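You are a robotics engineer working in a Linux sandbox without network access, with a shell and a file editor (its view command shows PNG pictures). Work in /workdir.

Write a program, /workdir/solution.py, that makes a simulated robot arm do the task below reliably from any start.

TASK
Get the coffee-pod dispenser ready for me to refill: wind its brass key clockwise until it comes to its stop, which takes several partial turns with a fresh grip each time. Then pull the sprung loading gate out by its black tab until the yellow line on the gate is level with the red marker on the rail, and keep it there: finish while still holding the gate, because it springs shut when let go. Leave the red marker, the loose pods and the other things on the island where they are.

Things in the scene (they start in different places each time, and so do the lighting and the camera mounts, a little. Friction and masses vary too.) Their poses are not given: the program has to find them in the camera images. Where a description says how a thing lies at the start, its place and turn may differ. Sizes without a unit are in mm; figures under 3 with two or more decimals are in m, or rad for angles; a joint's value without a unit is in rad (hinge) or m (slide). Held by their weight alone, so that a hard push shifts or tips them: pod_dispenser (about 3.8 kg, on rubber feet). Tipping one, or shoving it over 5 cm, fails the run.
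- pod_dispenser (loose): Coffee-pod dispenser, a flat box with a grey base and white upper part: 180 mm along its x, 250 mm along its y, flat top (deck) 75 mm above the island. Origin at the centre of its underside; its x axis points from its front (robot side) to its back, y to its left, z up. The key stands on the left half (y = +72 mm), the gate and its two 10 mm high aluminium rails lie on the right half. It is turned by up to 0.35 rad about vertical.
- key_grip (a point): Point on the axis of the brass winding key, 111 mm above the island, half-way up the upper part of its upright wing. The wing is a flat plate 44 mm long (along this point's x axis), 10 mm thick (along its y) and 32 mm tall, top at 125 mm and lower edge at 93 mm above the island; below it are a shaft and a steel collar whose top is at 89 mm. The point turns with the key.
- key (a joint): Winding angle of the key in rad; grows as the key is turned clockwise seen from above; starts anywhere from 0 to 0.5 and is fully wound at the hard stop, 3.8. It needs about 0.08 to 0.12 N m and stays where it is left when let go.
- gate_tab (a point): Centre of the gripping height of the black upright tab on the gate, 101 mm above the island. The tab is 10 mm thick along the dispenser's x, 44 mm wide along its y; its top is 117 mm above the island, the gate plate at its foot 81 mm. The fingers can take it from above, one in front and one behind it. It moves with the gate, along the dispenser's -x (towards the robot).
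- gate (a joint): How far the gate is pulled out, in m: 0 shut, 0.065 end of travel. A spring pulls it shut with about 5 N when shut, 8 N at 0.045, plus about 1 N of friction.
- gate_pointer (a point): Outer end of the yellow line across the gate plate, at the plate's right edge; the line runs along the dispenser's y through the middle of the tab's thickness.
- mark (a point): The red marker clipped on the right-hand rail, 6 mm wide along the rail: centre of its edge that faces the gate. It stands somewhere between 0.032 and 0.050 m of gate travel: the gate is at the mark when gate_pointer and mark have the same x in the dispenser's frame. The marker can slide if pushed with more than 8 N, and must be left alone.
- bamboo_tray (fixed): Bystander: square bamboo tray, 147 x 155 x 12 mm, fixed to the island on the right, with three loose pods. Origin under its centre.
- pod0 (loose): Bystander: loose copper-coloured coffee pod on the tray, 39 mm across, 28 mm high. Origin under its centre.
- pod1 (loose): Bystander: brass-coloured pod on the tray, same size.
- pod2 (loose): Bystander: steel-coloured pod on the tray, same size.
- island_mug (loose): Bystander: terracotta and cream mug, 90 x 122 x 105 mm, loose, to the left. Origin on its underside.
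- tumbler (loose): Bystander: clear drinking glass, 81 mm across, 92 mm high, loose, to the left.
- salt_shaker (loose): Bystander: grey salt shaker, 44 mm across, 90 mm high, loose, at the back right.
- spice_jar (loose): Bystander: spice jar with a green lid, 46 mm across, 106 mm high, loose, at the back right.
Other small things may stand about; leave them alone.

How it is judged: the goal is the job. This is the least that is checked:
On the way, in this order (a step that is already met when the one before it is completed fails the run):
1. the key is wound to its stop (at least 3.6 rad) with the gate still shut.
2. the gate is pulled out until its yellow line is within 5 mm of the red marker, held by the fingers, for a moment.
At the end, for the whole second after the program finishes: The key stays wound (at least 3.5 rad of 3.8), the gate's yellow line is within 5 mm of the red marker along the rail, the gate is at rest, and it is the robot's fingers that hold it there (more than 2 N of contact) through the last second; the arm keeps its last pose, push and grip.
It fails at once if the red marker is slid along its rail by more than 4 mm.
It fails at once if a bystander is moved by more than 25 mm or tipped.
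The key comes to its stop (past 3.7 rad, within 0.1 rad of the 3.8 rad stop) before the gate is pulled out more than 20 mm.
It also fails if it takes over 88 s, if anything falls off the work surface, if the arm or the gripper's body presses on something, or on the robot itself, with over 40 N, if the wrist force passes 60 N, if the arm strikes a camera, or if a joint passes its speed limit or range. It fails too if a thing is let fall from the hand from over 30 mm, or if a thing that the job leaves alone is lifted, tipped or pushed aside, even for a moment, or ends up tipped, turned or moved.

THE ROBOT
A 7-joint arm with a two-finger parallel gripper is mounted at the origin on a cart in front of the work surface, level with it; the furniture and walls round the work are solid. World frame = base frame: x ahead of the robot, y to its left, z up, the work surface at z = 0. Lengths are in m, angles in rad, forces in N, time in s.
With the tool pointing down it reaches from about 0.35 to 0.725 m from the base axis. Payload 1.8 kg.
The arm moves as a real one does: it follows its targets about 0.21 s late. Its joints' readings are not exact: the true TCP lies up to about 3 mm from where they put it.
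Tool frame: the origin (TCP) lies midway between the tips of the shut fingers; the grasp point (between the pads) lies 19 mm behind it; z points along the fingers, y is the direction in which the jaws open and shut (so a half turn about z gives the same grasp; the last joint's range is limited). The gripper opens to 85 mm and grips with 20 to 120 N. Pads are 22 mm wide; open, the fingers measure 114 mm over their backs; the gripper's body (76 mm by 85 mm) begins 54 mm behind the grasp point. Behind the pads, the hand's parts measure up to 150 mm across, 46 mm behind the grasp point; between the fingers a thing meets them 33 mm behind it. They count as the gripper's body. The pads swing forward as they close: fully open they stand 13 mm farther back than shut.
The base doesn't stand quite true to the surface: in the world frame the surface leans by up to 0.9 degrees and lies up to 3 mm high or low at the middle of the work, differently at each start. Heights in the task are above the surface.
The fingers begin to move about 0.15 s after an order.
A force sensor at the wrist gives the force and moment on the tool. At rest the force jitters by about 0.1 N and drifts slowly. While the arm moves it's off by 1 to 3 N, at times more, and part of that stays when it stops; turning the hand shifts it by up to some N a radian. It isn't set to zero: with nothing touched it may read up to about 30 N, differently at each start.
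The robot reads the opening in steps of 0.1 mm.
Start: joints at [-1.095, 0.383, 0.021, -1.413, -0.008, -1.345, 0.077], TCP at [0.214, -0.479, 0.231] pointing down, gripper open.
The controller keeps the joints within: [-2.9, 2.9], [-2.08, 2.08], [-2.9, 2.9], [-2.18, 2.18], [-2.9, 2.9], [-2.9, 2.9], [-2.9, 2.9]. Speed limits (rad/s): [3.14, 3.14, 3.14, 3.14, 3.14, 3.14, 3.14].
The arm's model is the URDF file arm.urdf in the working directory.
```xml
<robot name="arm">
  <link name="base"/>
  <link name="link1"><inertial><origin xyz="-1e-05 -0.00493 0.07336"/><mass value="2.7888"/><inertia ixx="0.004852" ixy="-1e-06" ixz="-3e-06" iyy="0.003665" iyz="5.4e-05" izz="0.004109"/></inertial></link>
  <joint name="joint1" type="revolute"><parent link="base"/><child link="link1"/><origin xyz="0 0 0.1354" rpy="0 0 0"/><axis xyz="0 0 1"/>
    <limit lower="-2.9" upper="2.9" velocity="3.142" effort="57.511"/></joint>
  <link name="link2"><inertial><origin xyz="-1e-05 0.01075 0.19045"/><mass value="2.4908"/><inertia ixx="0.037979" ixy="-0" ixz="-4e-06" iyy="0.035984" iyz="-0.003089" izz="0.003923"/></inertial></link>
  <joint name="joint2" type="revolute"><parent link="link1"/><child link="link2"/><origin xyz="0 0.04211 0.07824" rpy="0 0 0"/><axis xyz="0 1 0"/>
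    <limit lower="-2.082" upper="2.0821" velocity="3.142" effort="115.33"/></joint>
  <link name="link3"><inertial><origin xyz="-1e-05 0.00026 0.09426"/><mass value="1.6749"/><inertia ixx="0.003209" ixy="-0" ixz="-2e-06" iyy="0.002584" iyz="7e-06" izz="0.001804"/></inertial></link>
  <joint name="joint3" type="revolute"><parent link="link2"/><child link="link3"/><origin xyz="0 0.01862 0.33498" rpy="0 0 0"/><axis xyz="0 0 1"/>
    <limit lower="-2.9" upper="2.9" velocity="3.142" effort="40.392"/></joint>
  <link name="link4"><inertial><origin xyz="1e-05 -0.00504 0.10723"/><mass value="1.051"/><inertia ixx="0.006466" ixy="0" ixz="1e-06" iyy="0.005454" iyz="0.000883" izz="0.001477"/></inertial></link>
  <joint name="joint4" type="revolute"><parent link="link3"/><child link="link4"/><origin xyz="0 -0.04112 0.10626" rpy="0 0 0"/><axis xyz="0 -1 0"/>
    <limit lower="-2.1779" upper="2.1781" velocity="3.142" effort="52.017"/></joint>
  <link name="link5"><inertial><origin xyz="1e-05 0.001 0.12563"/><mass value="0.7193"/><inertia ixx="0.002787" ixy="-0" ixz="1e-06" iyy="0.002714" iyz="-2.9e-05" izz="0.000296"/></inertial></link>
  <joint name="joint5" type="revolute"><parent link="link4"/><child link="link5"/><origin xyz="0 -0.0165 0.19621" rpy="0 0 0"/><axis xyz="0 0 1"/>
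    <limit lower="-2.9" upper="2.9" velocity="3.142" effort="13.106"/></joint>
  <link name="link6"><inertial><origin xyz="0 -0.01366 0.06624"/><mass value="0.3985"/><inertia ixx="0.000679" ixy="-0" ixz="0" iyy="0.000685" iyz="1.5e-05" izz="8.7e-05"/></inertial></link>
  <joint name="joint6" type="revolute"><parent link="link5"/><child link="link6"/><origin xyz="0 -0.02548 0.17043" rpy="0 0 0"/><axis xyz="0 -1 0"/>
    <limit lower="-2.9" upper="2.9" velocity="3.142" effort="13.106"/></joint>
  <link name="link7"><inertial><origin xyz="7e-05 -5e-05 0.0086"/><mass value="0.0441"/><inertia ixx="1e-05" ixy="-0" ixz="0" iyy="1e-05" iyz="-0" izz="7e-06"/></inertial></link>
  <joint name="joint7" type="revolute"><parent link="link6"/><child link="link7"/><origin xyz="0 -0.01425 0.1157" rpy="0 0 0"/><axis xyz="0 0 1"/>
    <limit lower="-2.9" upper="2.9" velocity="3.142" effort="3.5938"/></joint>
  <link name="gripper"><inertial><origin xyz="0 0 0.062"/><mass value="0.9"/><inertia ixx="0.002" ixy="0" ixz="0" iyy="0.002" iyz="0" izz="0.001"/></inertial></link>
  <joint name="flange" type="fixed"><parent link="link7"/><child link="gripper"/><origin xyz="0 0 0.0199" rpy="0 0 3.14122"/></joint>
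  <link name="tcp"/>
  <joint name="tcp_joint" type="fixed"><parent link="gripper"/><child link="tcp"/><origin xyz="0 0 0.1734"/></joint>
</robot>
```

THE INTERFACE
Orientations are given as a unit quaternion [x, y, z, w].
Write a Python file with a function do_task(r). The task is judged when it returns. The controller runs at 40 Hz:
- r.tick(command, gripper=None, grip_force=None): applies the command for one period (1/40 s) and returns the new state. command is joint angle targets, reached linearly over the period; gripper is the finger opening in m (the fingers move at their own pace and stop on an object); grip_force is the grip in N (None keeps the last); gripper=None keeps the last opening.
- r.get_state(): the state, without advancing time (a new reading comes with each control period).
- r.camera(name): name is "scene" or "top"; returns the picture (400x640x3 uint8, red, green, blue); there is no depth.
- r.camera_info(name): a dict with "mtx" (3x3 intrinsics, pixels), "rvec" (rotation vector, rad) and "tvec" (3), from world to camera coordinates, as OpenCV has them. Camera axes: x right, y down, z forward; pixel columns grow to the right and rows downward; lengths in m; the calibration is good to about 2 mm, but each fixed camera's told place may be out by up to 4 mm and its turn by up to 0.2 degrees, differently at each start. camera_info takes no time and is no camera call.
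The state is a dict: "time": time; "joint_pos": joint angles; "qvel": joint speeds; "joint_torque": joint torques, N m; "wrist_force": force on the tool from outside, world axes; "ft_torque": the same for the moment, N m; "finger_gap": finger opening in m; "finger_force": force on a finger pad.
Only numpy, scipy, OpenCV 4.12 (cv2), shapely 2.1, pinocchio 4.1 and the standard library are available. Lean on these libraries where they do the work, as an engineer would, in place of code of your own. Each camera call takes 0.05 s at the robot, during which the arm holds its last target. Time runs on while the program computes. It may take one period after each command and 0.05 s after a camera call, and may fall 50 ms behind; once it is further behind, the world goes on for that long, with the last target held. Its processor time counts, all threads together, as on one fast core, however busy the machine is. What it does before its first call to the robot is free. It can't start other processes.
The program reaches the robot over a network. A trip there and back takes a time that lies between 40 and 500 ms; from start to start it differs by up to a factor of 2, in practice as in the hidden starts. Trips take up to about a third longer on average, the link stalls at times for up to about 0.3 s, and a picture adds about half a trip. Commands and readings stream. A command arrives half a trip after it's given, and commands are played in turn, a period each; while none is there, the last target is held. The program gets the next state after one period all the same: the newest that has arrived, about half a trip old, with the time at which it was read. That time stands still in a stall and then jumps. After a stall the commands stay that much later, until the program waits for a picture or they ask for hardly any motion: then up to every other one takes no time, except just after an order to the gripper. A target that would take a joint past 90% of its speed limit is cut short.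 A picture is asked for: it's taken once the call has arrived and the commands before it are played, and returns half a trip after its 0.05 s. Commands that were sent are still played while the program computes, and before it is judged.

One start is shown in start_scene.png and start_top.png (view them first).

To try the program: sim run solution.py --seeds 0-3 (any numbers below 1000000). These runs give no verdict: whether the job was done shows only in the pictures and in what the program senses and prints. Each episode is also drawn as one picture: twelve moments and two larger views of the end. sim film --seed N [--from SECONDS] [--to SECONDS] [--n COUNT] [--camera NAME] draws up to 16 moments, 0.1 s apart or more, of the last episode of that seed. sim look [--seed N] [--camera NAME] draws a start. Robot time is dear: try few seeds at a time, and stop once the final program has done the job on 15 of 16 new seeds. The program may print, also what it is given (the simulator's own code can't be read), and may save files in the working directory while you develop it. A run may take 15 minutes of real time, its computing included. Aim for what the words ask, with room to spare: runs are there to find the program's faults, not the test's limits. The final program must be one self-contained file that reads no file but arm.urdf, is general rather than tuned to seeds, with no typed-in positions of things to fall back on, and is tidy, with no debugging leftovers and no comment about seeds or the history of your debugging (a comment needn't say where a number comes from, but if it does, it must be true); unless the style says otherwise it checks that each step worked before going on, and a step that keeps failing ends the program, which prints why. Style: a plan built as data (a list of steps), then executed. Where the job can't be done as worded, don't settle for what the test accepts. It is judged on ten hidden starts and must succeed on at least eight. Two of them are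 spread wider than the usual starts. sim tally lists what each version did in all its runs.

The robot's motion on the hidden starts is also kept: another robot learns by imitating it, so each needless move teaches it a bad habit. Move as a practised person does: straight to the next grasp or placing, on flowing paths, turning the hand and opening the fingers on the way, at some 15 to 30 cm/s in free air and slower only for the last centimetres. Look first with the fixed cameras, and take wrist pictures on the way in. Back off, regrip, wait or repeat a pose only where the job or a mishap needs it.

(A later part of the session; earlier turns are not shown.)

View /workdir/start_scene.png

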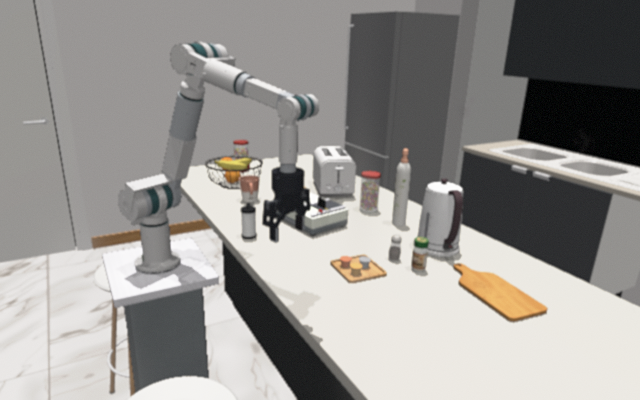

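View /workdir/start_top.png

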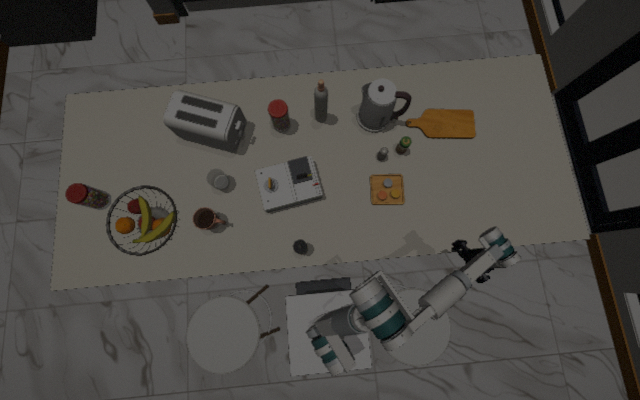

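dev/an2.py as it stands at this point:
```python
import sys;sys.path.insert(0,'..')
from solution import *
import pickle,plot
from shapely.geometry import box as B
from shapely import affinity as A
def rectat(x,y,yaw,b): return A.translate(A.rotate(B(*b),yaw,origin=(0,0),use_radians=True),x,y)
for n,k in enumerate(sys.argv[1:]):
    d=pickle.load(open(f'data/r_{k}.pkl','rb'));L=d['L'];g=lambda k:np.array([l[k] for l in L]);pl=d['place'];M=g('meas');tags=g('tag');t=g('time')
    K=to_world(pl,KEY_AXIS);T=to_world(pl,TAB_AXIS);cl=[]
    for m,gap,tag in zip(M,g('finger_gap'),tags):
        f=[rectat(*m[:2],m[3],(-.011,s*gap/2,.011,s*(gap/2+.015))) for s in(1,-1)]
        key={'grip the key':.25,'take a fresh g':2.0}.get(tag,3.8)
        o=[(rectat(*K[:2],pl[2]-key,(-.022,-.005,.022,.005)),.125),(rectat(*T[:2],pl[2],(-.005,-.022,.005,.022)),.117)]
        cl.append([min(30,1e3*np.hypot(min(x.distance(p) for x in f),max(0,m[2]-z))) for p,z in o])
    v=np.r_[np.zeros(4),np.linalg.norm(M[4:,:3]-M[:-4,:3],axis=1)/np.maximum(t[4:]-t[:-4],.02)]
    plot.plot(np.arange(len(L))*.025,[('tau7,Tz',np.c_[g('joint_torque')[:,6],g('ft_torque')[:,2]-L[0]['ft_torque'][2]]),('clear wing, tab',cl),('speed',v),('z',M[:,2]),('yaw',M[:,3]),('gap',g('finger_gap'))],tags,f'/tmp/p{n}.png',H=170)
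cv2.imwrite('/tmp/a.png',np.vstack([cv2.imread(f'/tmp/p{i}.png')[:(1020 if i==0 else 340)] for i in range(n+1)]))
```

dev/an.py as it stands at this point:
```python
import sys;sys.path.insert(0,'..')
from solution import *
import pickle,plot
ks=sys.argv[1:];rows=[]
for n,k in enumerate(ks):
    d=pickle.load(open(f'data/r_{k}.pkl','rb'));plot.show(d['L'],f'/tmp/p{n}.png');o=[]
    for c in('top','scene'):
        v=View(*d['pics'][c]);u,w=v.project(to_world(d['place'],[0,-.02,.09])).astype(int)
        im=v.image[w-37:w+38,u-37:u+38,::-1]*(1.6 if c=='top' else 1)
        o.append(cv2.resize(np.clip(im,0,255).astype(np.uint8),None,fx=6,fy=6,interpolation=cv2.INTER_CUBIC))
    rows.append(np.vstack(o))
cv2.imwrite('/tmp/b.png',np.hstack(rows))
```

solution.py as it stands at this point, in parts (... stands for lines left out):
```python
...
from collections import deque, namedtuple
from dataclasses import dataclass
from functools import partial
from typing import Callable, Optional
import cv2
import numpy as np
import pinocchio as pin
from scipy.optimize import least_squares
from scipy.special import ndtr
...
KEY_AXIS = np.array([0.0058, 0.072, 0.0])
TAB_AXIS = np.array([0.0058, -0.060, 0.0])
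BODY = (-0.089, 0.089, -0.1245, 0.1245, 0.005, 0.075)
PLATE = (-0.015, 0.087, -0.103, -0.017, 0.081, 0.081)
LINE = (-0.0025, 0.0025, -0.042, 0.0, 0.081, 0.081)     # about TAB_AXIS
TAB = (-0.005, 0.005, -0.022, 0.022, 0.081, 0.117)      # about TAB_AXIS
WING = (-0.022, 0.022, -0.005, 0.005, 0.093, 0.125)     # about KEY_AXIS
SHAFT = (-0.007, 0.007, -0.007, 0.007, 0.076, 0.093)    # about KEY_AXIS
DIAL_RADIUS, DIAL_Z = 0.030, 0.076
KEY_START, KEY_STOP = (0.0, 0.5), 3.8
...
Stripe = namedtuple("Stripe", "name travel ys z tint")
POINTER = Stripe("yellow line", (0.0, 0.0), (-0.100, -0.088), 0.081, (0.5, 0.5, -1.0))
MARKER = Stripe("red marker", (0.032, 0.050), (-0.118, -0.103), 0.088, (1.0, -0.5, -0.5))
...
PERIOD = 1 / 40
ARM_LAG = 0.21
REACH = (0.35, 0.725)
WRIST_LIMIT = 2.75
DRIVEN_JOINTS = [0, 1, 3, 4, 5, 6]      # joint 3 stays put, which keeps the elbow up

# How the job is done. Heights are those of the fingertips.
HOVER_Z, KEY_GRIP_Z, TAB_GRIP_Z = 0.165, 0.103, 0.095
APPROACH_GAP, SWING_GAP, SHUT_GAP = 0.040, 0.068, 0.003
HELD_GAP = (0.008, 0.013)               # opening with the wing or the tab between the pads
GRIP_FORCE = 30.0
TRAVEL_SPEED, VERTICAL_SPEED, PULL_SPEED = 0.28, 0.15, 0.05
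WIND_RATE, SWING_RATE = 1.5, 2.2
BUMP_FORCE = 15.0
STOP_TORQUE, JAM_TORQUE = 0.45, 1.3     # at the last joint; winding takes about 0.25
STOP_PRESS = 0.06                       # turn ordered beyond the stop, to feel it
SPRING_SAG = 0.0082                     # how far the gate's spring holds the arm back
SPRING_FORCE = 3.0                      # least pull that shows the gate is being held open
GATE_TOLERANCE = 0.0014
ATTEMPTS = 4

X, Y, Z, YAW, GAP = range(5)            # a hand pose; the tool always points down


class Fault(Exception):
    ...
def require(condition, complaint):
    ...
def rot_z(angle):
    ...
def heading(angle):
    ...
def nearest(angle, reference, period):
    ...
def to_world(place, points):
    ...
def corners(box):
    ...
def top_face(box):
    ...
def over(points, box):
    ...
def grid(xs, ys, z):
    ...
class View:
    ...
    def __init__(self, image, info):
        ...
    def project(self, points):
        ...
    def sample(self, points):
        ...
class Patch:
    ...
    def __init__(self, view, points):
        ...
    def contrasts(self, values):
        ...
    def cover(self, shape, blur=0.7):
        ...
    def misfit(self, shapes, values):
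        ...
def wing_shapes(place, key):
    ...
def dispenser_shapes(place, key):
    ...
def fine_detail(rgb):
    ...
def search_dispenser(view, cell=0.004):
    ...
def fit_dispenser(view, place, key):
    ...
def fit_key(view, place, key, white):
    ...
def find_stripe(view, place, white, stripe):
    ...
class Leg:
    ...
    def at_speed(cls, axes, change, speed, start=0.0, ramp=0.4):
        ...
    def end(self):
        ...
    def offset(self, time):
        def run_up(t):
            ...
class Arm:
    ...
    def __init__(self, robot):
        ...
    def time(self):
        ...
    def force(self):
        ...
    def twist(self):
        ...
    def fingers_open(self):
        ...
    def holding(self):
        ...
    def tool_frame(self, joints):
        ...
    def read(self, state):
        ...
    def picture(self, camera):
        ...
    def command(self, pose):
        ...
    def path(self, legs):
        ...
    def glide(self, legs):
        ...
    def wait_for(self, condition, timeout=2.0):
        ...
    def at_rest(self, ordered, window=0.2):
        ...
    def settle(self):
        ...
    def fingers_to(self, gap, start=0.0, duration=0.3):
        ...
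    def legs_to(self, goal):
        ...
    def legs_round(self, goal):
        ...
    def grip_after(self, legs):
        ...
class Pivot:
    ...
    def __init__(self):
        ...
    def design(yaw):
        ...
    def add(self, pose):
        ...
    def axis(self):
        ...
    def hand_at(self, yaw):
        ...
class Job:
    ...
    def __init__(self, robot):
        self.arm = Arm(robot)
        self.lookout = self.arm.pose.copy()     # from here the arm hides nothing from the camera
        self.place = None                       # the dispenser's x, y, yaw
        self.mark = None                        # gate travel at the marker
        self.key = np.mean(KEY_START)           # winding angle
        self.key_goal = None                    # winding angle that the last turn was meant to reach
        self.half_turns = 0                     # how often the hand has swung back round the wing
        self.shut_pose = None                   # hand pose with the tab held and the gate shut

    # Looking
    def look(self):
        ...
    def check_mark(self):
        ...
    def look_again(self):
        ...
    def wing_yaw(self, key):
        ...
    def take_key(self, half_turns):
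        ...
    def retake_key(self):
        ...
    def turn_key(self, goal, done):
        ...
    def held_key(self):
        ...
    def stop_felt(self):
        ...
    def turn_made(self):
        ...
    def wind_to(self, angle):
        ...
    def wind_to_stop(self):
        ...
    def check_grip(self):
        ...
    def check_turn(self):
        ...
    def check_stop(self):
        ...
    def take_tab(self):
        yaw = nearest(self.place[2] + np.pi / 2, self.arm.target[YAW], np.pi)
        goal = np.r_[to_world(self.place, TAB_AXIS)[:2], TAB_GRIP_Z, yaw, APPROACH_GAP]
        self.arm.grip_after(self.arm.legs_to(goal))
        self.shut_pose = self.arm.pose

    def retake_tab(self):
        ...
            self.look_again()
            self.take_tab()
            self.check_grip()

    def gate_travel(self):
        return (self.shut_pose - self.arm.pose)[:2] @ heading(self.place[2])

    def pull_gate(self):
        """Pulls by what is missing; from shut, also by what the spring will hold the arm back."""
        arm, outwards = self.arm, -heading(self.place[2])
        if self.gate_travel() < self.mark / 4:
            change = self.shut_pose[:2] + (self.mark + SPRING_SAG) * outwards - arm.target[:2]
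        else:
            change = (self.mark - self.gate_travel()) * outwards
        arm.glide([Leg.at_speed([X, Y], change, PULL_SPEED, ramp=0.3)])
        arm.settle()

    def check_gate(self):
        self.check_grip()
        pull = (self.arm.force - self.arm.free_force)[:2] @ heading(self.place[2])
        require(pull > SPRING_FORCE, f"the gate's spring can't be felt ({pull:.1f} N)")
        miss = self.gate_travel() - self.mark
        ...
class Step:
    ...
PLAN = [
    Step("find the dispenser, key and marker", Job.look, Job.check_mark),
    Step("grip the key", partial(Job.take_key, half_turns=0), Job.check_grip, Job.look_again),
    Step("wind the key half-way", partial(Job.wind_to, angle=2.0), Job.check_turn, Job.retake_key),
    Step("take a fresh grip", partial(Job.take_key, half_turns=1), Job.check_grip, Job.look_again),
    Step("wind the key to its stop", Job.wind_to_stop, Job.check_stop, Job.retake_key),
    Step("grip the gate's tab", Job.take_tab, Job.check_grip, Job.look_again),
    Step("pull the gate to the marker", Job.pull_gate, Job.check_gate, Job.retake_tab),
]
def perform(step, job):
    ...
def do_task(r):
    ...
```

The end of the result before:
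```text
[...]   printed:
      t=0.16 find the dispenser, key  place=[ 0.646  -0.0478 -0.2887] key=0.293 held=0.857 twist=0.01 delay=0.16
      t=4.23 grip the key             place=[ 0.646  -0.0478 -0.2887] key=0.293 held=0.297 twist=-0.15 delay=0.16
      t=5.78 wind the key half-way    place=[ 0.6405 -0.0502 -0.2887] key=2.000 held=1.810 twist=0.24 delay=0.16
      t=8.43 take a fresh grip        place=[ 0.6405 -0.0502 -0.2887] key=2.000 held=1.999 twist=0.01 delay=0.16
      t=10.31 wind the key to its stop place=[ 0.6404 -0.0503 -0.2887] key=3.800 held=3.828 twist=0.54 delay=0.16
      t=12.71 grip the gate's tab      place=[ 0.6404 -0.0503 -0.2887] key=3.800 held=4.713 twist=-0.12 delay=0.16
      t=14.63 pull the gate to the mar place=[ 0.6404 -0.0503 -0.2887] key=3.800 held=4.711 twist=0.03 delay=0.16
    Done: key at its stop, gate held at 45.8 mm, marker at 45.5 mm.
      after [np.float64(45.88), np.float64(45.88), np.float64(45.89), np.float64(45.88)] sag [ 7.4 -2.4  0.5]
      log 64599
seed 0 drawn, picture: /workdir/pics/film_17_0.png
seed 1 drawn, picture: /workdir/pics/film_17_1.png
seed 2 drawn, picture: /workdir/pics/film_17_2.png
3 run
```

```bash
cd /workdir; python3 - <<'E'
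s=open('solution.py').read()
def rep(a,b):
    global s
    assert s.count(a)==1,a
    s=s.replace(a,b)
def between(a,b,new):
    global s
    i=s.index(a);j=s.index(b,i);s=s[:i]+new+s[j:]
rep("SPRING_SAG = 0.0082 ","SPRING_SAG = 0.0077 ")
rep("SPRING_FORCE = 3.0","REVERSAL_SLACK = 0.003                  # order lost to joint friction when the pull reverses\nSPRING_FORCE = 3.0")
rep("GATE_TOLERANCE = 0.0014","GATE_TOLERANCE = 0.0015")
rep("with the tab held and the gate shut\n","with the tab held and the gate shut\n        self.pull_sense = 0                     # the gate's last move: 1 outwards, -1 inwards, 0 none yet\n")
rep("self.shut_pose = self.arm.pose","self.shut_pose, self.pull_sense = self.arm.pose, 0")
between("    def pull_gate","        arm.glide([Leg.at_speed([X, Y], change, PULL",'''    def pull_gate(self):
        """Moves the gate by what is missing, allowing for how far the arm gives."""
        arm, outwards = self.arm, -heading(self.place[2])
        missing = self.mark - self.gate_travel()
        if self.pull_sense == 0:
            change = self.shut_pose[:2] + (self.mark + SPRING_SAG) * outwards - arm.target[:2]
        else:
            change = (missing + REVERSAL_SLACK * (np.sign(missing) - self.pull_sense) / 2) * outwards
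        self.pull_sense = np.sign(missing)
''')
open('solution.py','w').write(s)
E
cd dev; python3 tz.py | tail -12;  python3 an2.py 69717 64599; python3 an.py 69717 307406 43556 64599
```

View /tmp/p0.png

View /tmp/a.png

```bash
cd /workdir; sed -n '/^# -* motion/,$p' solution.py; awk 'length>120' solution.py
```

```text
 42.53  42.894 43.003 43.111 43.445 43.561 44.019 45.467 45.677 46.116 46.228 46.413 46.459 46.518 47.295 47.545 47.965 48.001 48.794 48.938]
data/r_208683.pkl 0.7 [ 0.657 -0.067 -0.295] 0.014 [ 0.284 38.146  0.189 37.517] end: line,mark [37.628 38.503 37.5  ]
FAULT the yellow line can't be seen
data/r_307406.pkl 0.62 [ 0.618 -0.136  0.107] 0.016 [ 0.371 33.504 -0.144 33.647] end: line,mark [44.55  33.557 33.7  ]
data/r_43556.pkl 0.72 [ 0.604 -0.078 -0.341] 0.017 [ 0.365 48.375  0.161 48.213] end: line,mark [49.55  48.613 48.41 ]
data/r_456658.pkl 0.69 [0.532 0.177 0.035] 0.018 [ 0.36  36.714  0.069 36.598] end: line,mark [36.74  36.687 36.59 ]
data/r_565897.pkl 0.64 [ 0.509  0.1   -0.299] 0.018 [ 0.483 33.65   0.013 33.729] end: line,mark [34.486 33.567 33.68 ]
data/r_64599.pkl 0.69 [ 0.646 -0.048 -0.289] 0.017 [ 0.293 45.402 -0.107 45.509] end: line,mark [45.844 45.469 45.88 ]
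FAULT the yellow line can't be seen
data/r_69717.pkl 0.64 [ 0.559 -0.01   0.311] 0.017 [ 0.169 38.826 -0.632 39.458] end: line,mark [46.019 39.745 39.54 ]
data/r_70906.pkl 0.71 [ 0.503  0.11  -0.155] 0.01 [ 0.024 38.776  0.36  38.009] end: line,mark [38.271 38.906 37.92 ]
data/r_93427.pkl 0.63 [ 0.54  -0.001 -0.102] 0.014 [ 0.231 37.804  0.104 39.314] end: line,mark [40.707 37.823 39.27 ]
```

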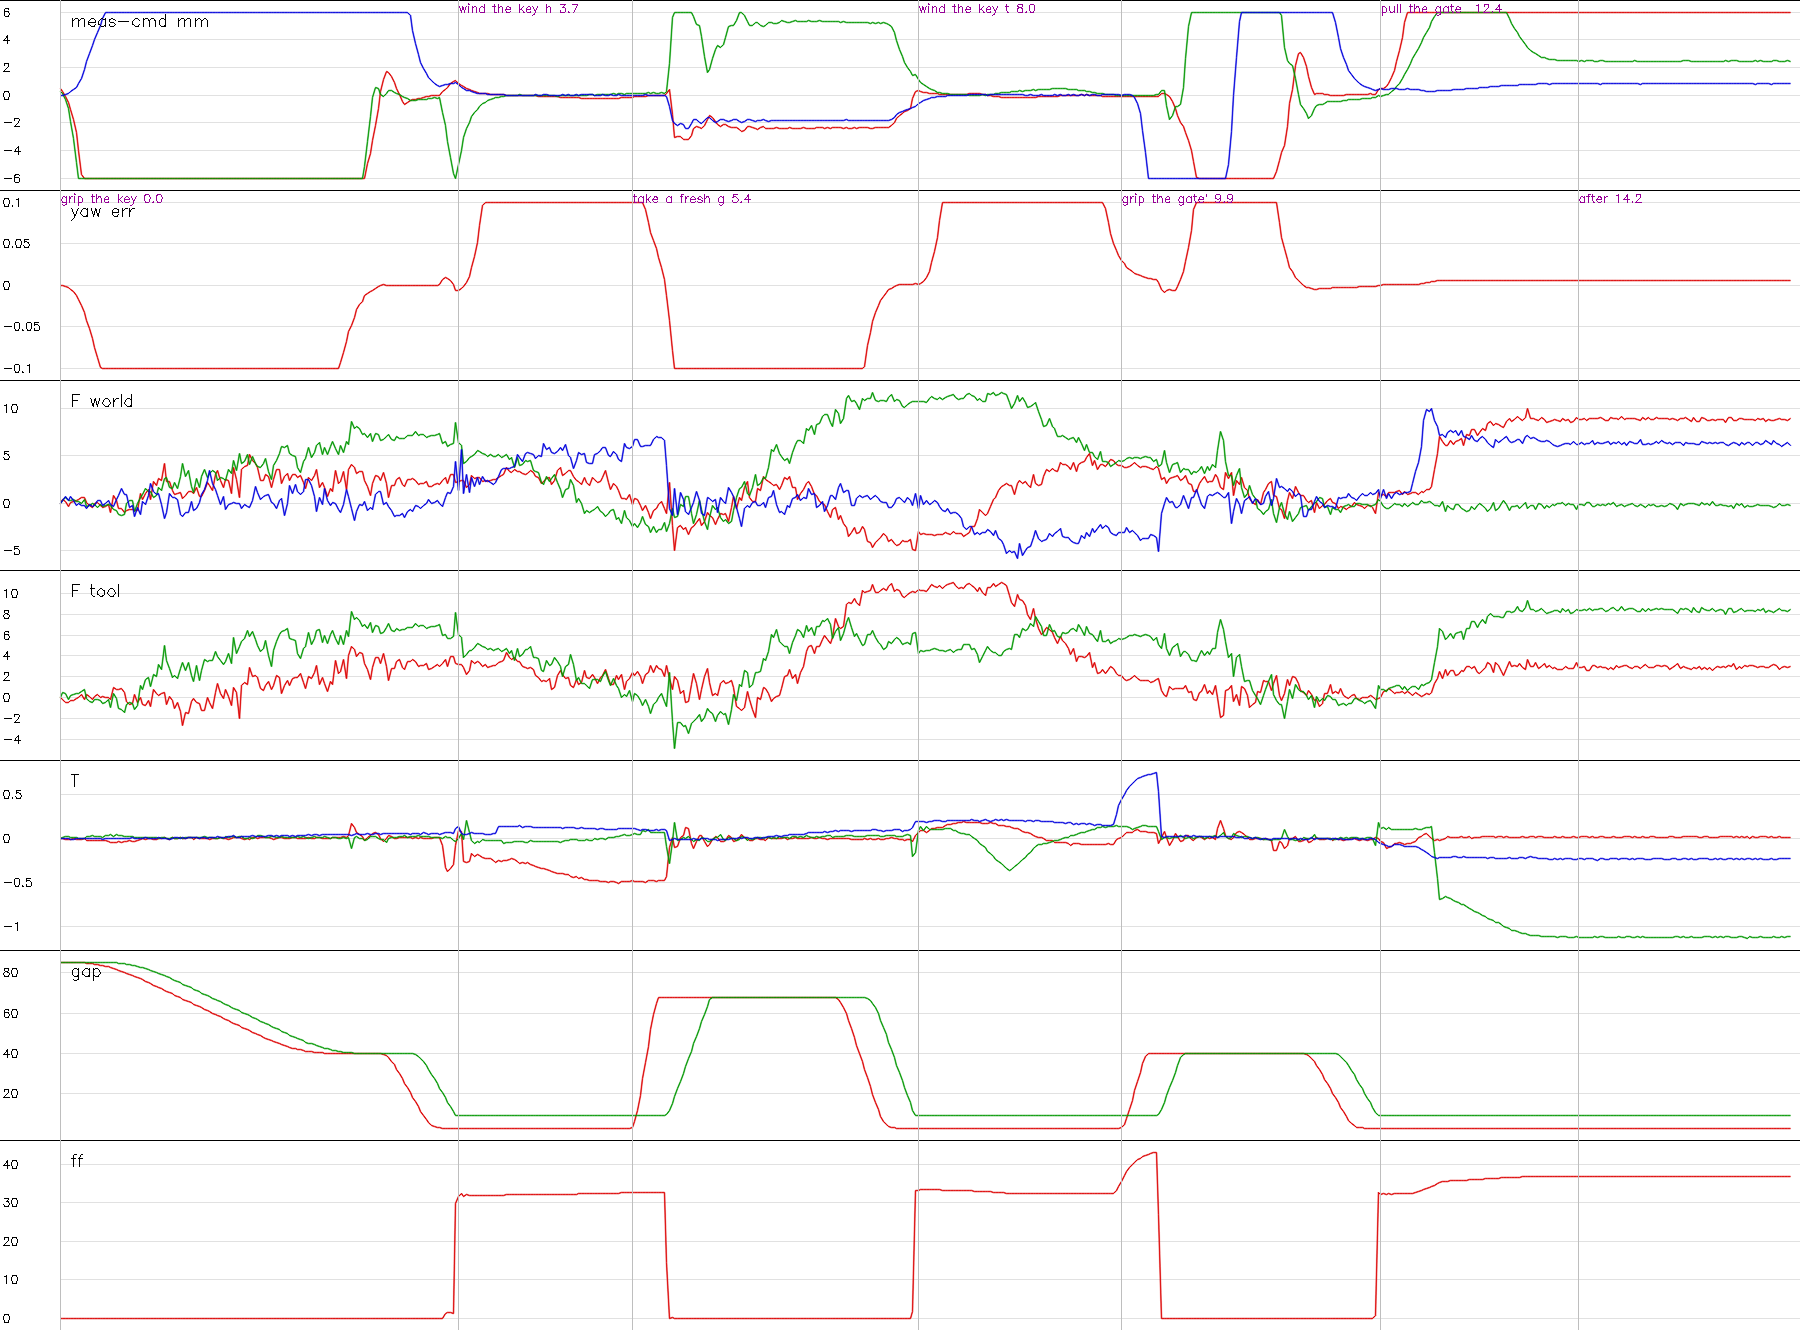

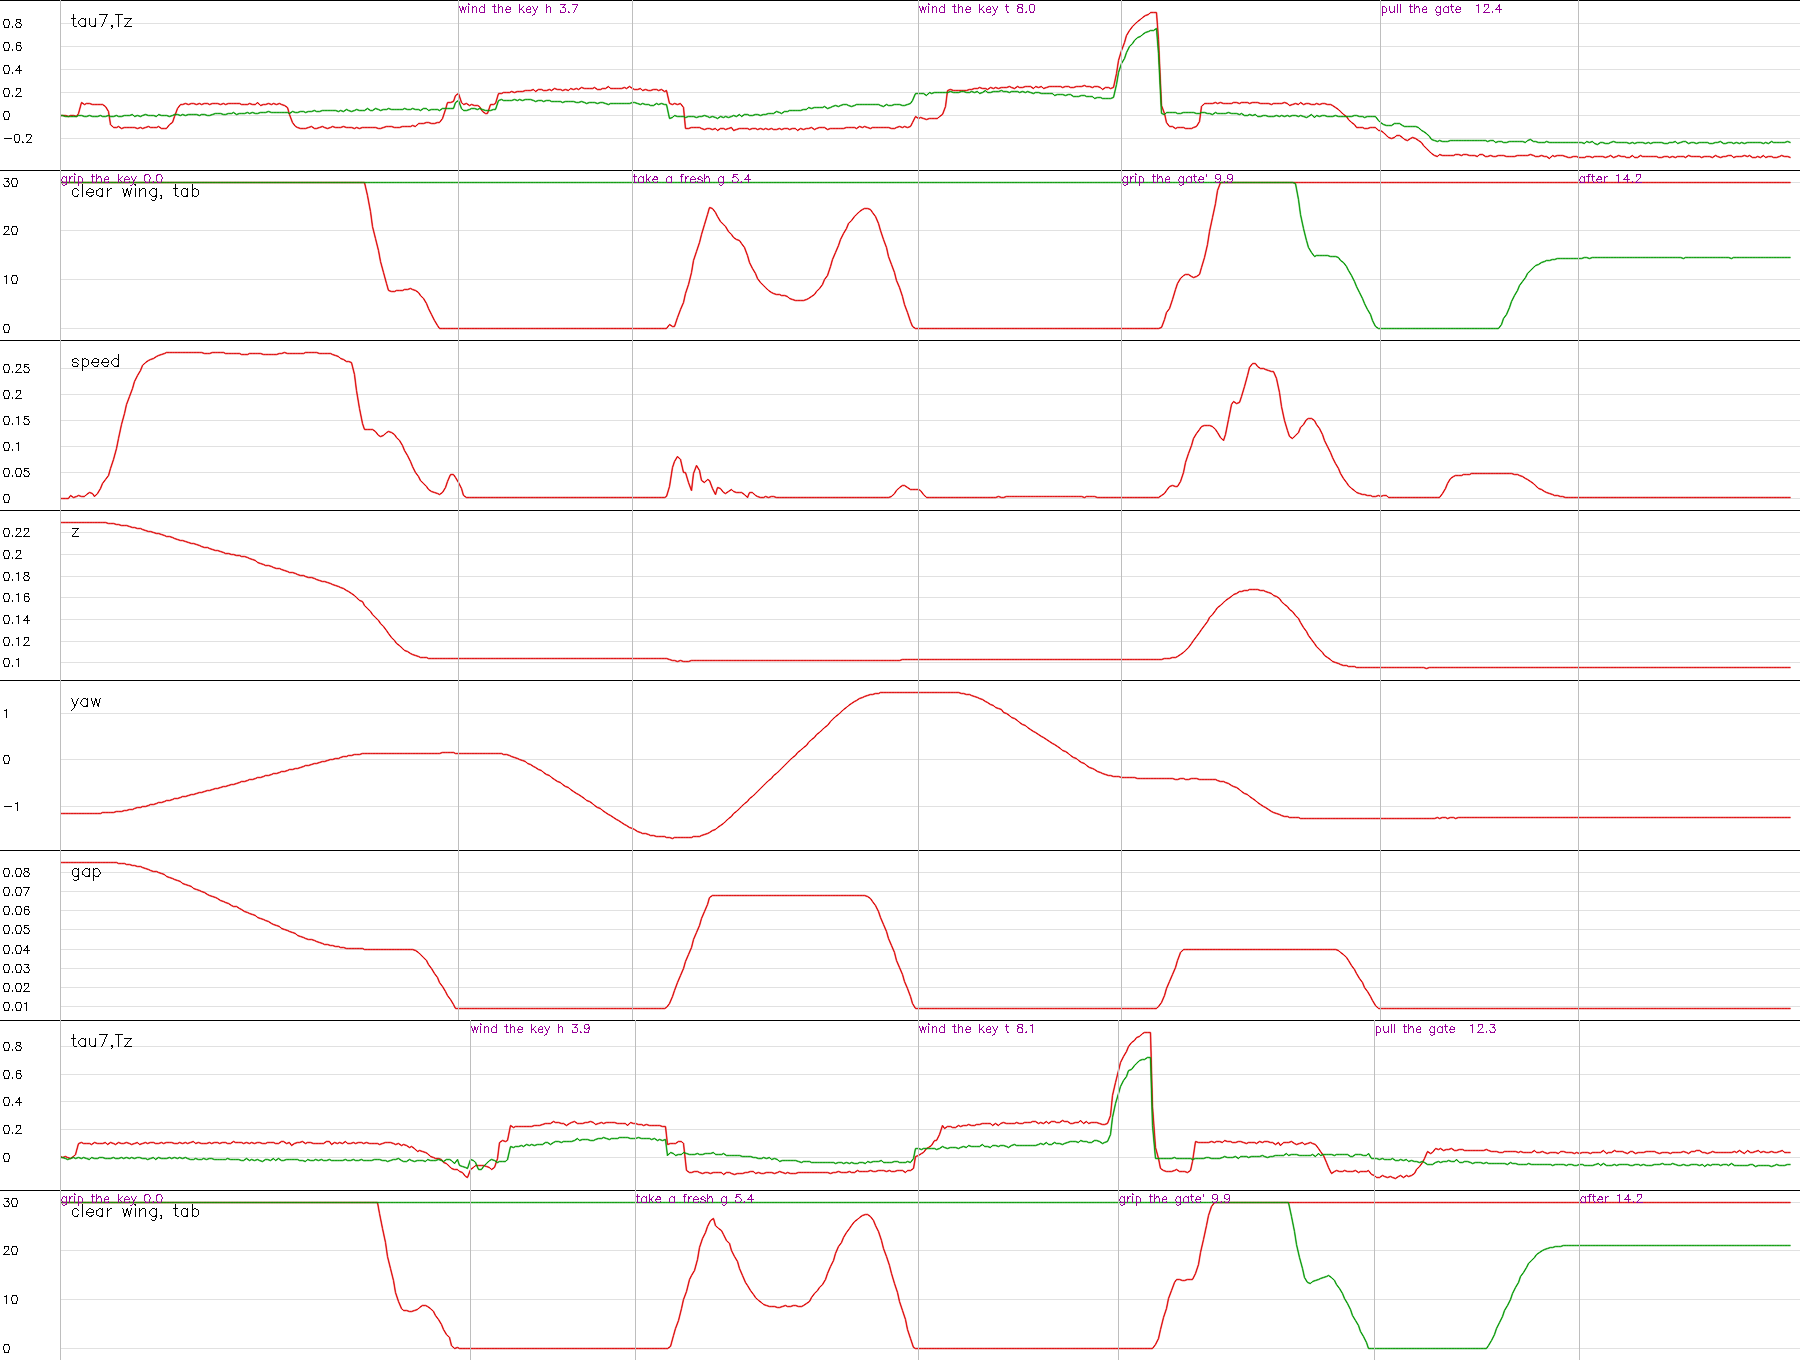

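```text
# ---------------------------------------------------------------- motion

@dataclass
class Leg:
    """A smooth change of some pose coordinates. Legs that overlap in time make a flowing path."""
    axes: object
    change: object
    start: float
    duration: float
    ramp: float

    @classmethod
    def at_speed(cls, axes, change, speed, start=0.0, ramp=0.4):
        return cls(axes, change, start, max(np.linalg.norm(change) / speed, ramp) + ramp, ramp)

    @property
    def end(self):
        return self.start + self.duration

    def offset(self, time):
        def run_up(t):
            u = np.clip(t / self.ramp, 0.0, 1.0)
            return self.ramp * (u ** 3 - u ** 4 / 2) + max(t - self.ramp, 0.0)

        elapsed, braking = time - self.start, self.duration - self.ramp
        offset = np.zeros(5)
        offset[self.axes] = self.change * (run_up(elapsed) - run_up(elapsed - braking)) / braking
        return offset


class Arm:
    """Hand poses in, readings out: `target` is the last pose ordered, `pose` the last one read."""

    def __init__(self, robot):
        self.robot = robot
        self.model = pin.buildModelFromUrdf("arm.urdf")
        self.data = self.model.createData()
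        self.tcp = self.model.getFrameId("tcp")
        self.history = deque(maxlen=40)
        self.delay = 0.0
        self.read(robot.get_state())
        self.start_force = self.force
        self.free_force = self.force            # as read when the fingers were last open
        self.joints = np.array(self.state["joint_pos"], float)
        self.target = self.pose.copy()

    @property
    def time(self):
        return self.state["time"]

    @property
    def force(self):
        return np.asarray(self.state["wrist_force"])

    @property
    def twist(self):
        """Clockwise torque of the last joint; unlike the wrist sensor's, its zero holds as the hand turns."""
        return self.state["joint_torque"][6]

    @property
    def fingers_open(self):
        return self.pose[GAP] > 0.75 * APPROACH_GAP

    @property
    def holding(self):
        return self.state["finger_force"] > GRIP_FORCE / 2 and HELD_GAP[0] < self.pose[GAP] < HELD_GAP[1]

    def tool_frame(self, joints):
        pin.framesForwardKinematics(self.model, self.data, joints)
        return self.data.oMf[self.tcp]

    def read(self, state):
        joints = np.asarray(state["joint_pos"], float)
        tool = self.tool_frame(joints)
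        yaw = nearest(np.arctan2(tool.rotation[1, 0], tool.rotation[0, 0]), joints[0] - joints[6], 2 * np.pi)
        self.state, self.pose = state, np.r_[tool.translation, yaw, state["finger_gap"]]
        self.history.append((self.time, self.pose))
        if self.fingers_open:
            self.free_force = self.force

    def picture(self, camera):
        """Takes a picture; how long that takes bounds the delay of the link."""
        asked = self.time
        view = View(self.robot.camera(camera), self.robot.camera_info(camera))
        self.read(self.robot.get_state())
        self.delay = self.time - asked
        return view

    def command(self, pose):
        """Orders a hand pose for one period."""
        rotation = rot_z(pose[YAW]) @ np.diag([1.0, -1.0, -1.0])
        joints = self.joints.copy()
        for _ in range(3):
            tool = self.tool_frame(joints)
            error = np.r_[pose[:3] - tool.translation, pin.log3(rotation @ tool.rotation.T)]
            jacobian = pin.computeFrameJacobian(self.model, self.data, joints, self.tcp,
                                                pin.LOCAL_WORLD_ALIGNED)[:, DRIVEN_JOINTS]
            joints[DRIVEN_JOINTS] += np.linalg.solve(jacobian.T @ jacobian + 1e-5 * np.eye(6), jacobian.T @ error)
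        require(np.linalg.norm(error) < 0.002 and np.all(np.abs(joints) < self.model.upperPositionLimit),
                "the hand can't reach that far")
        gap = float(pose[GAP]) if abs(pose[GAP] - self.target[GAP]) > 1e-9 else None
        self.joints, self.target = joints, pose.copy()
        self.read(self.robot.tick(joints, gap, None if gap is None else GRIP_FORCE))

    def path(self, legs):
        """The poses along some legs, one for each period."""
        origin = self.target.copy()
        for tick in range(int(np.ceil(max(leg.end for leg in legs) / PERIOD))):
            yield origin + sum(leg.offset((tick + 1) * PERIOD) for leg in legs)

    def glide(self, legs):
        for pose in self.path(legs):
            self.command(pose)

    def wait_for(self, condition, timeout=2.0):
        deadline = self.time + timeout
        while not condition() and self.time < deadline:
            self.command(self.target)

    def at_rest(self, ordered, window=0.2):
        """Whether the hand has come to rest after the order given at that time."""
        earlier = [pose for time, pose in self.history if time <= self.time - window]
        if not earlier or self.time < ordered + self.delay + ARM_LAG:
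            return False
        moved = self.pose - earlier[-1]
        return np.linalg.norm(moved[:3]) < 0.0003 and abs(moved[YAW]) < 0.003

    def settle(self):
        self.wait_for(partial(self.at_rest, self.time))

    def fingers_to(self, gap, start=0.0, duration=0.3):
        return Leg(GAP, gap - self.target[GAP], start, duration, duration / 3)

    def legs_to(self, goal):
        """Up clear of the dispenser, across while turning the hand, and down to the goal."""
        change = goal - self.target
        height = max(HOVER_Z, goal[Z])
        climb = height - self.target[Z]
        across = Leg.at_speed([X, Y], change[:2], TRAVEL_SPEED, ramp=0.45)
        across.duration = max(across.duration, abs(change[YAW]) / SWING_RATE + across.ramp)
        if climb > 0:
            legs = [self.fingers_to(goal[GAP]), Leg.at_speed(Z, climb, VERTICAL_SPEED, start=0.1, ramp=0.3)]
            across.start = legs[-1].end - 0.36
        else:
            legs = [self.fingers_to(goal[GAP], duration=across.duration),
                    Leg(Z, climb, 0.0, across.duration, across.ramp)]
        return legs + [across, Leg(YAW, change[YAW], across.start, across.duration, across.ramp),
                       Leg.at_speed(Z, goal[Z] - height, VERTICAL_SPEED, start=across.end - 0.45, ramp=0.45)]

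    def legs_round(self, goal):
        """Open wide, and turn on the spot to the goal."""
        change = goal - self.target
        swing = Leg.at_speed(YAW, change[YAW], SWING_RATE, start=0.2)
        return [self.fingers_to(SWING_GAP), swing, Leg([X, Y], change[:2], swing.start, swing.duration, swing.ramp)]

    def grip_after(self, legs):
        """Follows the legs and shuts the fingers as they end; gives up if the hand meets something."""
        gap = self.target[GAP] + sum(leg.change for leg in legs if leg.axes == GAP)
        closing = Leg(GAP, SHUT_GAP - gap, max(leg.end for leg in legs) - 0.15, 0.6, 0.2)
        for pose in self.path(legs + [closing]):
            self.command(pose)
            bumped = self.fingers_open and self.force[2] - self.start_force[2] > BUMP_FORCE
            require(not bumped, "the fingers came down on something")
        self.wait_for(lambda: self.holding)


class Pivot:
    """Least-squares estimate of the key's axis from the arc that the gripping hand is led along."""

    def __init__(self):
        self.normal = np.diag([0.0, 0.0, 0.05])     # unknowns: axis x, y, the grip's offset along the wing
        self.moment = np.zeros(3)

    @staticmethod
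    def design(yaw):
        return np.c_[np.eye(2), heading(yaw)]

    def add(self, pose):
        design = self.design(pose[YAW])
        self.normal += design.T @ design
        self.moment += design.T @ pose[:2]

    def axis(self):
        return np.linalg.solve(self.normal, self.moment)[:2]

    def hand_at(self, yaw):
        return self.design(yaw) @ np.linalg.solve(self.normal, self.moment)


# ---------------------------------------------------------------- the job

class Job:
    """What is known about the dispenser, the moves that work it, and the checks on them."""

    def __init__(self, robot):
        self.arm = Arm(robot)
        self.lookout = self.arm.pose.copy()     # from here the arm hides nothing from the camera
        self.place = None                       # the dispenser's x, y, yaw
        self.mark = None                        # gate travel at the marker
        self.key = np.mean(KEY_START)           # winding angle
        self.key_goal = None                    # winding angle that the last turn was meant to reach
        self.half_turns = 0                     # how often the hand has swung back round the wing
        self.shut_pose = None                   # hand pose with the tab held and the gate shut
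        self.pull_sense = 0                     # the gate's last move: 1 outwards, -1 inwards, 0 none yet

    # Looking

    def look(self):
        view = self.arm.picture("top")
        self.place, white = fit_dispenser(view, search_dispenser(view), self.key)
        self.key = fit_key(view, self.place, self.key, white)
        self.mark = find_stripe(view, self.place, white, MARKER) - find_stripe(view, self.place, white, POINTER)

    def check_mark(self):
        require(MARKER.travel[0] - 0.008 < self.mark < MARKER.travel[1] + 0.008,
                f"the marker seems to stand at {1000 * self.mark:.0f} mm, outside its range")

    def look_again(self):
        self.arm.glide(self.arm.legs_to(self.lookout))
        self.look()

    # The key

    def wing_yaw(self, key):
        """Yaw of the hand when it holds the wing at a winding angle."""
        return self.place[2] - key + np.pi * self.half_turns

    def take_key(self, half_turns):
        """Grips the wing. A hand that holds it already opens and swings back round it, without lifting."""
        arm, self.half_turns = self.arm, half_turns
        goal = np.r_[to_world(self.place, KEY_AXIS)[:2], KEY_GRIP_Z, self.wing_yaw(self.key), APPROACH_GAP]
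        arm.grip_after(arm.legs_round(goal) if arm.holding else arm.legs_to(goal))

    def retake_key(self):
        if not self.arm.holding:
            self.look_again()
            self.take_key(self.half_turns)
            self.check_grip()

    def turn_key(self, goal, done):
        """Turns the held key, following its axis, which also corrects the dispenser's place."""
        arm, pivot = self.arm, Pivot()
        turn = max(self.wing_yaw(goal) - arm.target[YAW], arm.joints[6] - WRIST_LIMIT)
        self.key_goal = self.wing_yaw(0.0) - arm.target[YAW] - turn
        for pose in arm.path([Leg.at_speed(YAW, turn, WIND_RATE)]):
            self.check_grip()
            self.key = self.held_key()
            if arm.twist > JAM_TORQUE and not self.turn_made():
                arm.glide([Leg.at_speed(YAW, arm.pose[YAW] - arm.target[YAW], SWING_RATE, ramp=0.15)])
                arm.settle()
                raise Fault(f"the key jammed at {self.key:.2f} rad")
            pivot.add(arm.pose)
            unstrained = np.r_[pivot.hand_at(pose[YAW]), arm.pose[Z]]
            pose[:3] = arm.target[:3] + 0.2 * (unstrained - arm.target[:3])
            arm.command(pose)
        ordered = arm.time
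        arm.wait_for(lambda: done() or arm.at_rest(ordered))
        self.key = min(self.key_goal, KEY_STOP)
        if abs(turn) > 1.0:     # a shorter arc doesn't show the axis
            self.place[:2] += pivot.axis() - to_world(self.place, KEY_AXIS)[:2]

    def held_key(self):
        return self.wing_yaw(0.0) - self.arm.pose[YAW]

    def stop_felt(self):
        return self.arm.twist > STOP_TORQUE

    def turn_made(self):
        return self.held_key() > self.key_goal - 0.3

    def wind_to(self, angle):
        self.turn_key(angle, self.turn_made)

    def wind_to_stop(self):
        self.turn_key(max(KEY_STOP, self.key_goal) + STOP_PRESS, self.stop_felt)

    def check_grip(self):
        require(self.arm.holding, f"the fingers don't hold it (opening {1000 * self.arm.pose[GAP]:.1f} mm)")

    def check_turn(self):
        self.check_grip()
        require(self.turn_made(), f"the key stuck at {self.held_key():.2f} rad")

    def check_stop(self):
        self.check_grip()
        require(self.stop_felt(), f"no stop felt at {self.held_key():.2f} rad")
        require(self.held_key() > KEY_STOP - 0.1, f"the key stuck at {self.held_key():.2f} rad")

    # The gate

    def take_tab(self):
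        yaw = nearest(self.place[2] + np.pi / 2, self.arm.target[YAW], np.pi)
        goal = np.r_[to_world(self.place, TAB_AXIS)[:2], TAB_GRIP_Z, yaw, APPROACH_GAP]
        self.arm.grip_after(self.arm.legs_to(goal))
        self.shut_pose, self.pull_sense = self.arm.pose, 0

    def retake_tab(self):
        if not self.arm.holding:
            self.look_again()
            self.take_tab()
            self.check_grip()

    def gate_travel(self):
        return (self.shut_pose - self.arm.pose)[:2] @ heading(self.place[2])

    def pull_gate(self):
        """Moves the gate by what is missing, allowing for how far the arm gives."""
        arm, outwards = self.arm, -heading(self.place[2])
        missing = self.mark - self.gate_travel()
        if self.pull_sense == 0:
            change = self.shut_pose[:2] + (self.mark + SPRING_SAG) * outwards - arm.target[:2]
        else:
            change = (missing + REVERSAL_SLACK * (np.sign(missing) - self.pull_sense) / 2) * outwards
        self.pull_sense = np.sign(missing)
        arm.glide([Leg.at_speed([X, Y], change, PULL_SPEED, ramp=0.3)])
        arm.settle()

    def check_gate(self):
        self.check_grip()
        pull = (self.arm.force - self.arm.free_force)[:2] @ heading(self.place[2])
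        require(pull > SPRING_FORCE, f"the gate's spring can't be felt ({pull:.1f} N)")
        miss = self.gate_travel() - self.mark
        require(abs(miss) < GATE_TOLERANCE, f"the gate is {1000 * miss:+.1f} mm from the marker")


@dataclass(frozen=True)
class Step:
    name: str
    act: Callable
    check: Callable
    recover: Optional[Callable] = None      # run before the step is tried again


PLAN = [
    Step("find the dispenser, key and marker", Job.look, Job.check_mark),
    Step("grip the key", partial(Job.take_key, half_turns=0), Job.check_grip, Job.look_again),
    Step("wind the key half-way", partial(Job.wind_to, angle=2.0), Job.check_turn, Job.retake_key),
    Step("take a fresh grip", partial(Job.take_key, half_turns=1), Job.check_grip, Job.look_again),
    Step("wind the key to its stop", Job.wind_to_stop, Job.check_stop, Job.retake_key),
    Step("grip the gate's tab", Job.take_tab, Job.check_grip, Job.look_again),
    Step("pull the gate to the marker", Job.pull_gate, Job.check_gate, Job.retake_tab),
]


def perform(step, job):
    """Tries a step until its check passes; says whether it did."""
    for attempt in range(ATTEMPTS):
        try:
            if attempt and step.recover:
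                step.recover(job)
            step.act(job)
            step.check(job)
            return True
        except Fault as fault:
            print(f"{step.name}, attempt {attempt + 1}: {fault}")
    return False


def do_task(r):
    job = Job(r)
    for step in PLAN:
        if not perform(step, job):
            print(f"Stopped: could not {step.name}.")
            return
    print(f"Done: key at its stop, gate held at {1000 * job.gate_travel():.1f} mm, "
          f"marker at {1000 * job.mark:.1f} mm.")
```

```bash
cd /workdir; python3 - <<'E'
s=open('solution.py').read()
def rep(a,b):
    global s
    assert s.count(a)==1,a
    s=s.replace(a,b)
rep("0.040, 0.068, 0.003","0.044, 0.076, 0.003")
rep("def fingers_to(self, gap, start=0.0, duration=0.3):\n        return Leg(GAP, gap - self.target[GAP], start,","def fingers_to(self, gap, duration=0.3):\n        return Leg(GAP, gap - self.target[GAP], 0.0,")
open('solution.py','w').write(s)
E
cat solution.py dev/wrap.py > dev/stress.py; cat >> dev/stress.py <<'E'

SPRING_SAG=0.0105
_look=Job.look
def look(s):
    first=s.place is None
    _look(s)
    if first: s.place[:2]+=[.008,.004]
PLAN[0]=Step(PLAN[0].name,look,Job.check_mark)
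_c2=Arm.command;_n=[0]
def c3(s,pose):
    if _S['tag']=='wind the key t':
        _n[0]+=1
        if _n[0]==25: s.robot.tick(s.joints,0.076)
    _c2(s,pose)
Arm.command=c3
E
sim run dev/stress.py --seeds 1; cd dev; python3 an2.py 69717
```

View /tmp/a.png

```text
seed 1: ran (27.35 s, 0.42 s of it while the program computed)
  peaks (forces smoothed over 0.04 s; joint_speed as a share of its limit): {'wrist_N': 11.84, 'joint_speed': 0.71}
  printed:
      t=0.19 find the dispenser, key  place=[ 0.5666 -0.0058  0.3108] key=0.169 held=1.461 twist=0.01 delay=0.19
      t=4.19 grip the key             place=[ 0.5666 -0.0058  0.3108] key=0.169 held=0.177 twist=0.17 delay=0.19
      t=5.82 wind the key half-way    place=[ 0.5604 -0.0158  0.3108] key=2.000 held=1.767 twist=0.25 delay=0.19
      t=8.54 take a fresh grip        place=[ 0.5604 -0.0158  0.3108] key=2.000 held=1.997 twist=0.00 delay=0.19
    wind the key to its stop, attempt 1: the fingers don't hold it (opening 12.7 mm)
      t=19.15 wind the key to its stop place=[ 0.5605 -0.016   0.3157] key=3.800 held=3.825 twist=0.61 delay=0.26
      t=21.57 grip the gate's tab      place=[ 0.5605 -0.016   0.3157] key=3.800 held=4.714 twist=-0.11 delay=0.26
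      t=23.48 pull the gate to the mar place=[ 0.5605 -0.016   0.3157] key=3.800 held=4.706 twist=-0.46 delay=0.26
    Done: key at its stop, gate held at 40.9 mm, marker at 39.5 mm.
      after [np.float64(40.98), np.float64(40.97), np.float64(40.97), np.float64(40.99)] sag [8.6 3.  0.8]
      log 69717
seed 1 drawn, picture: /workdir/pics/film_18_1.png
1 run
```

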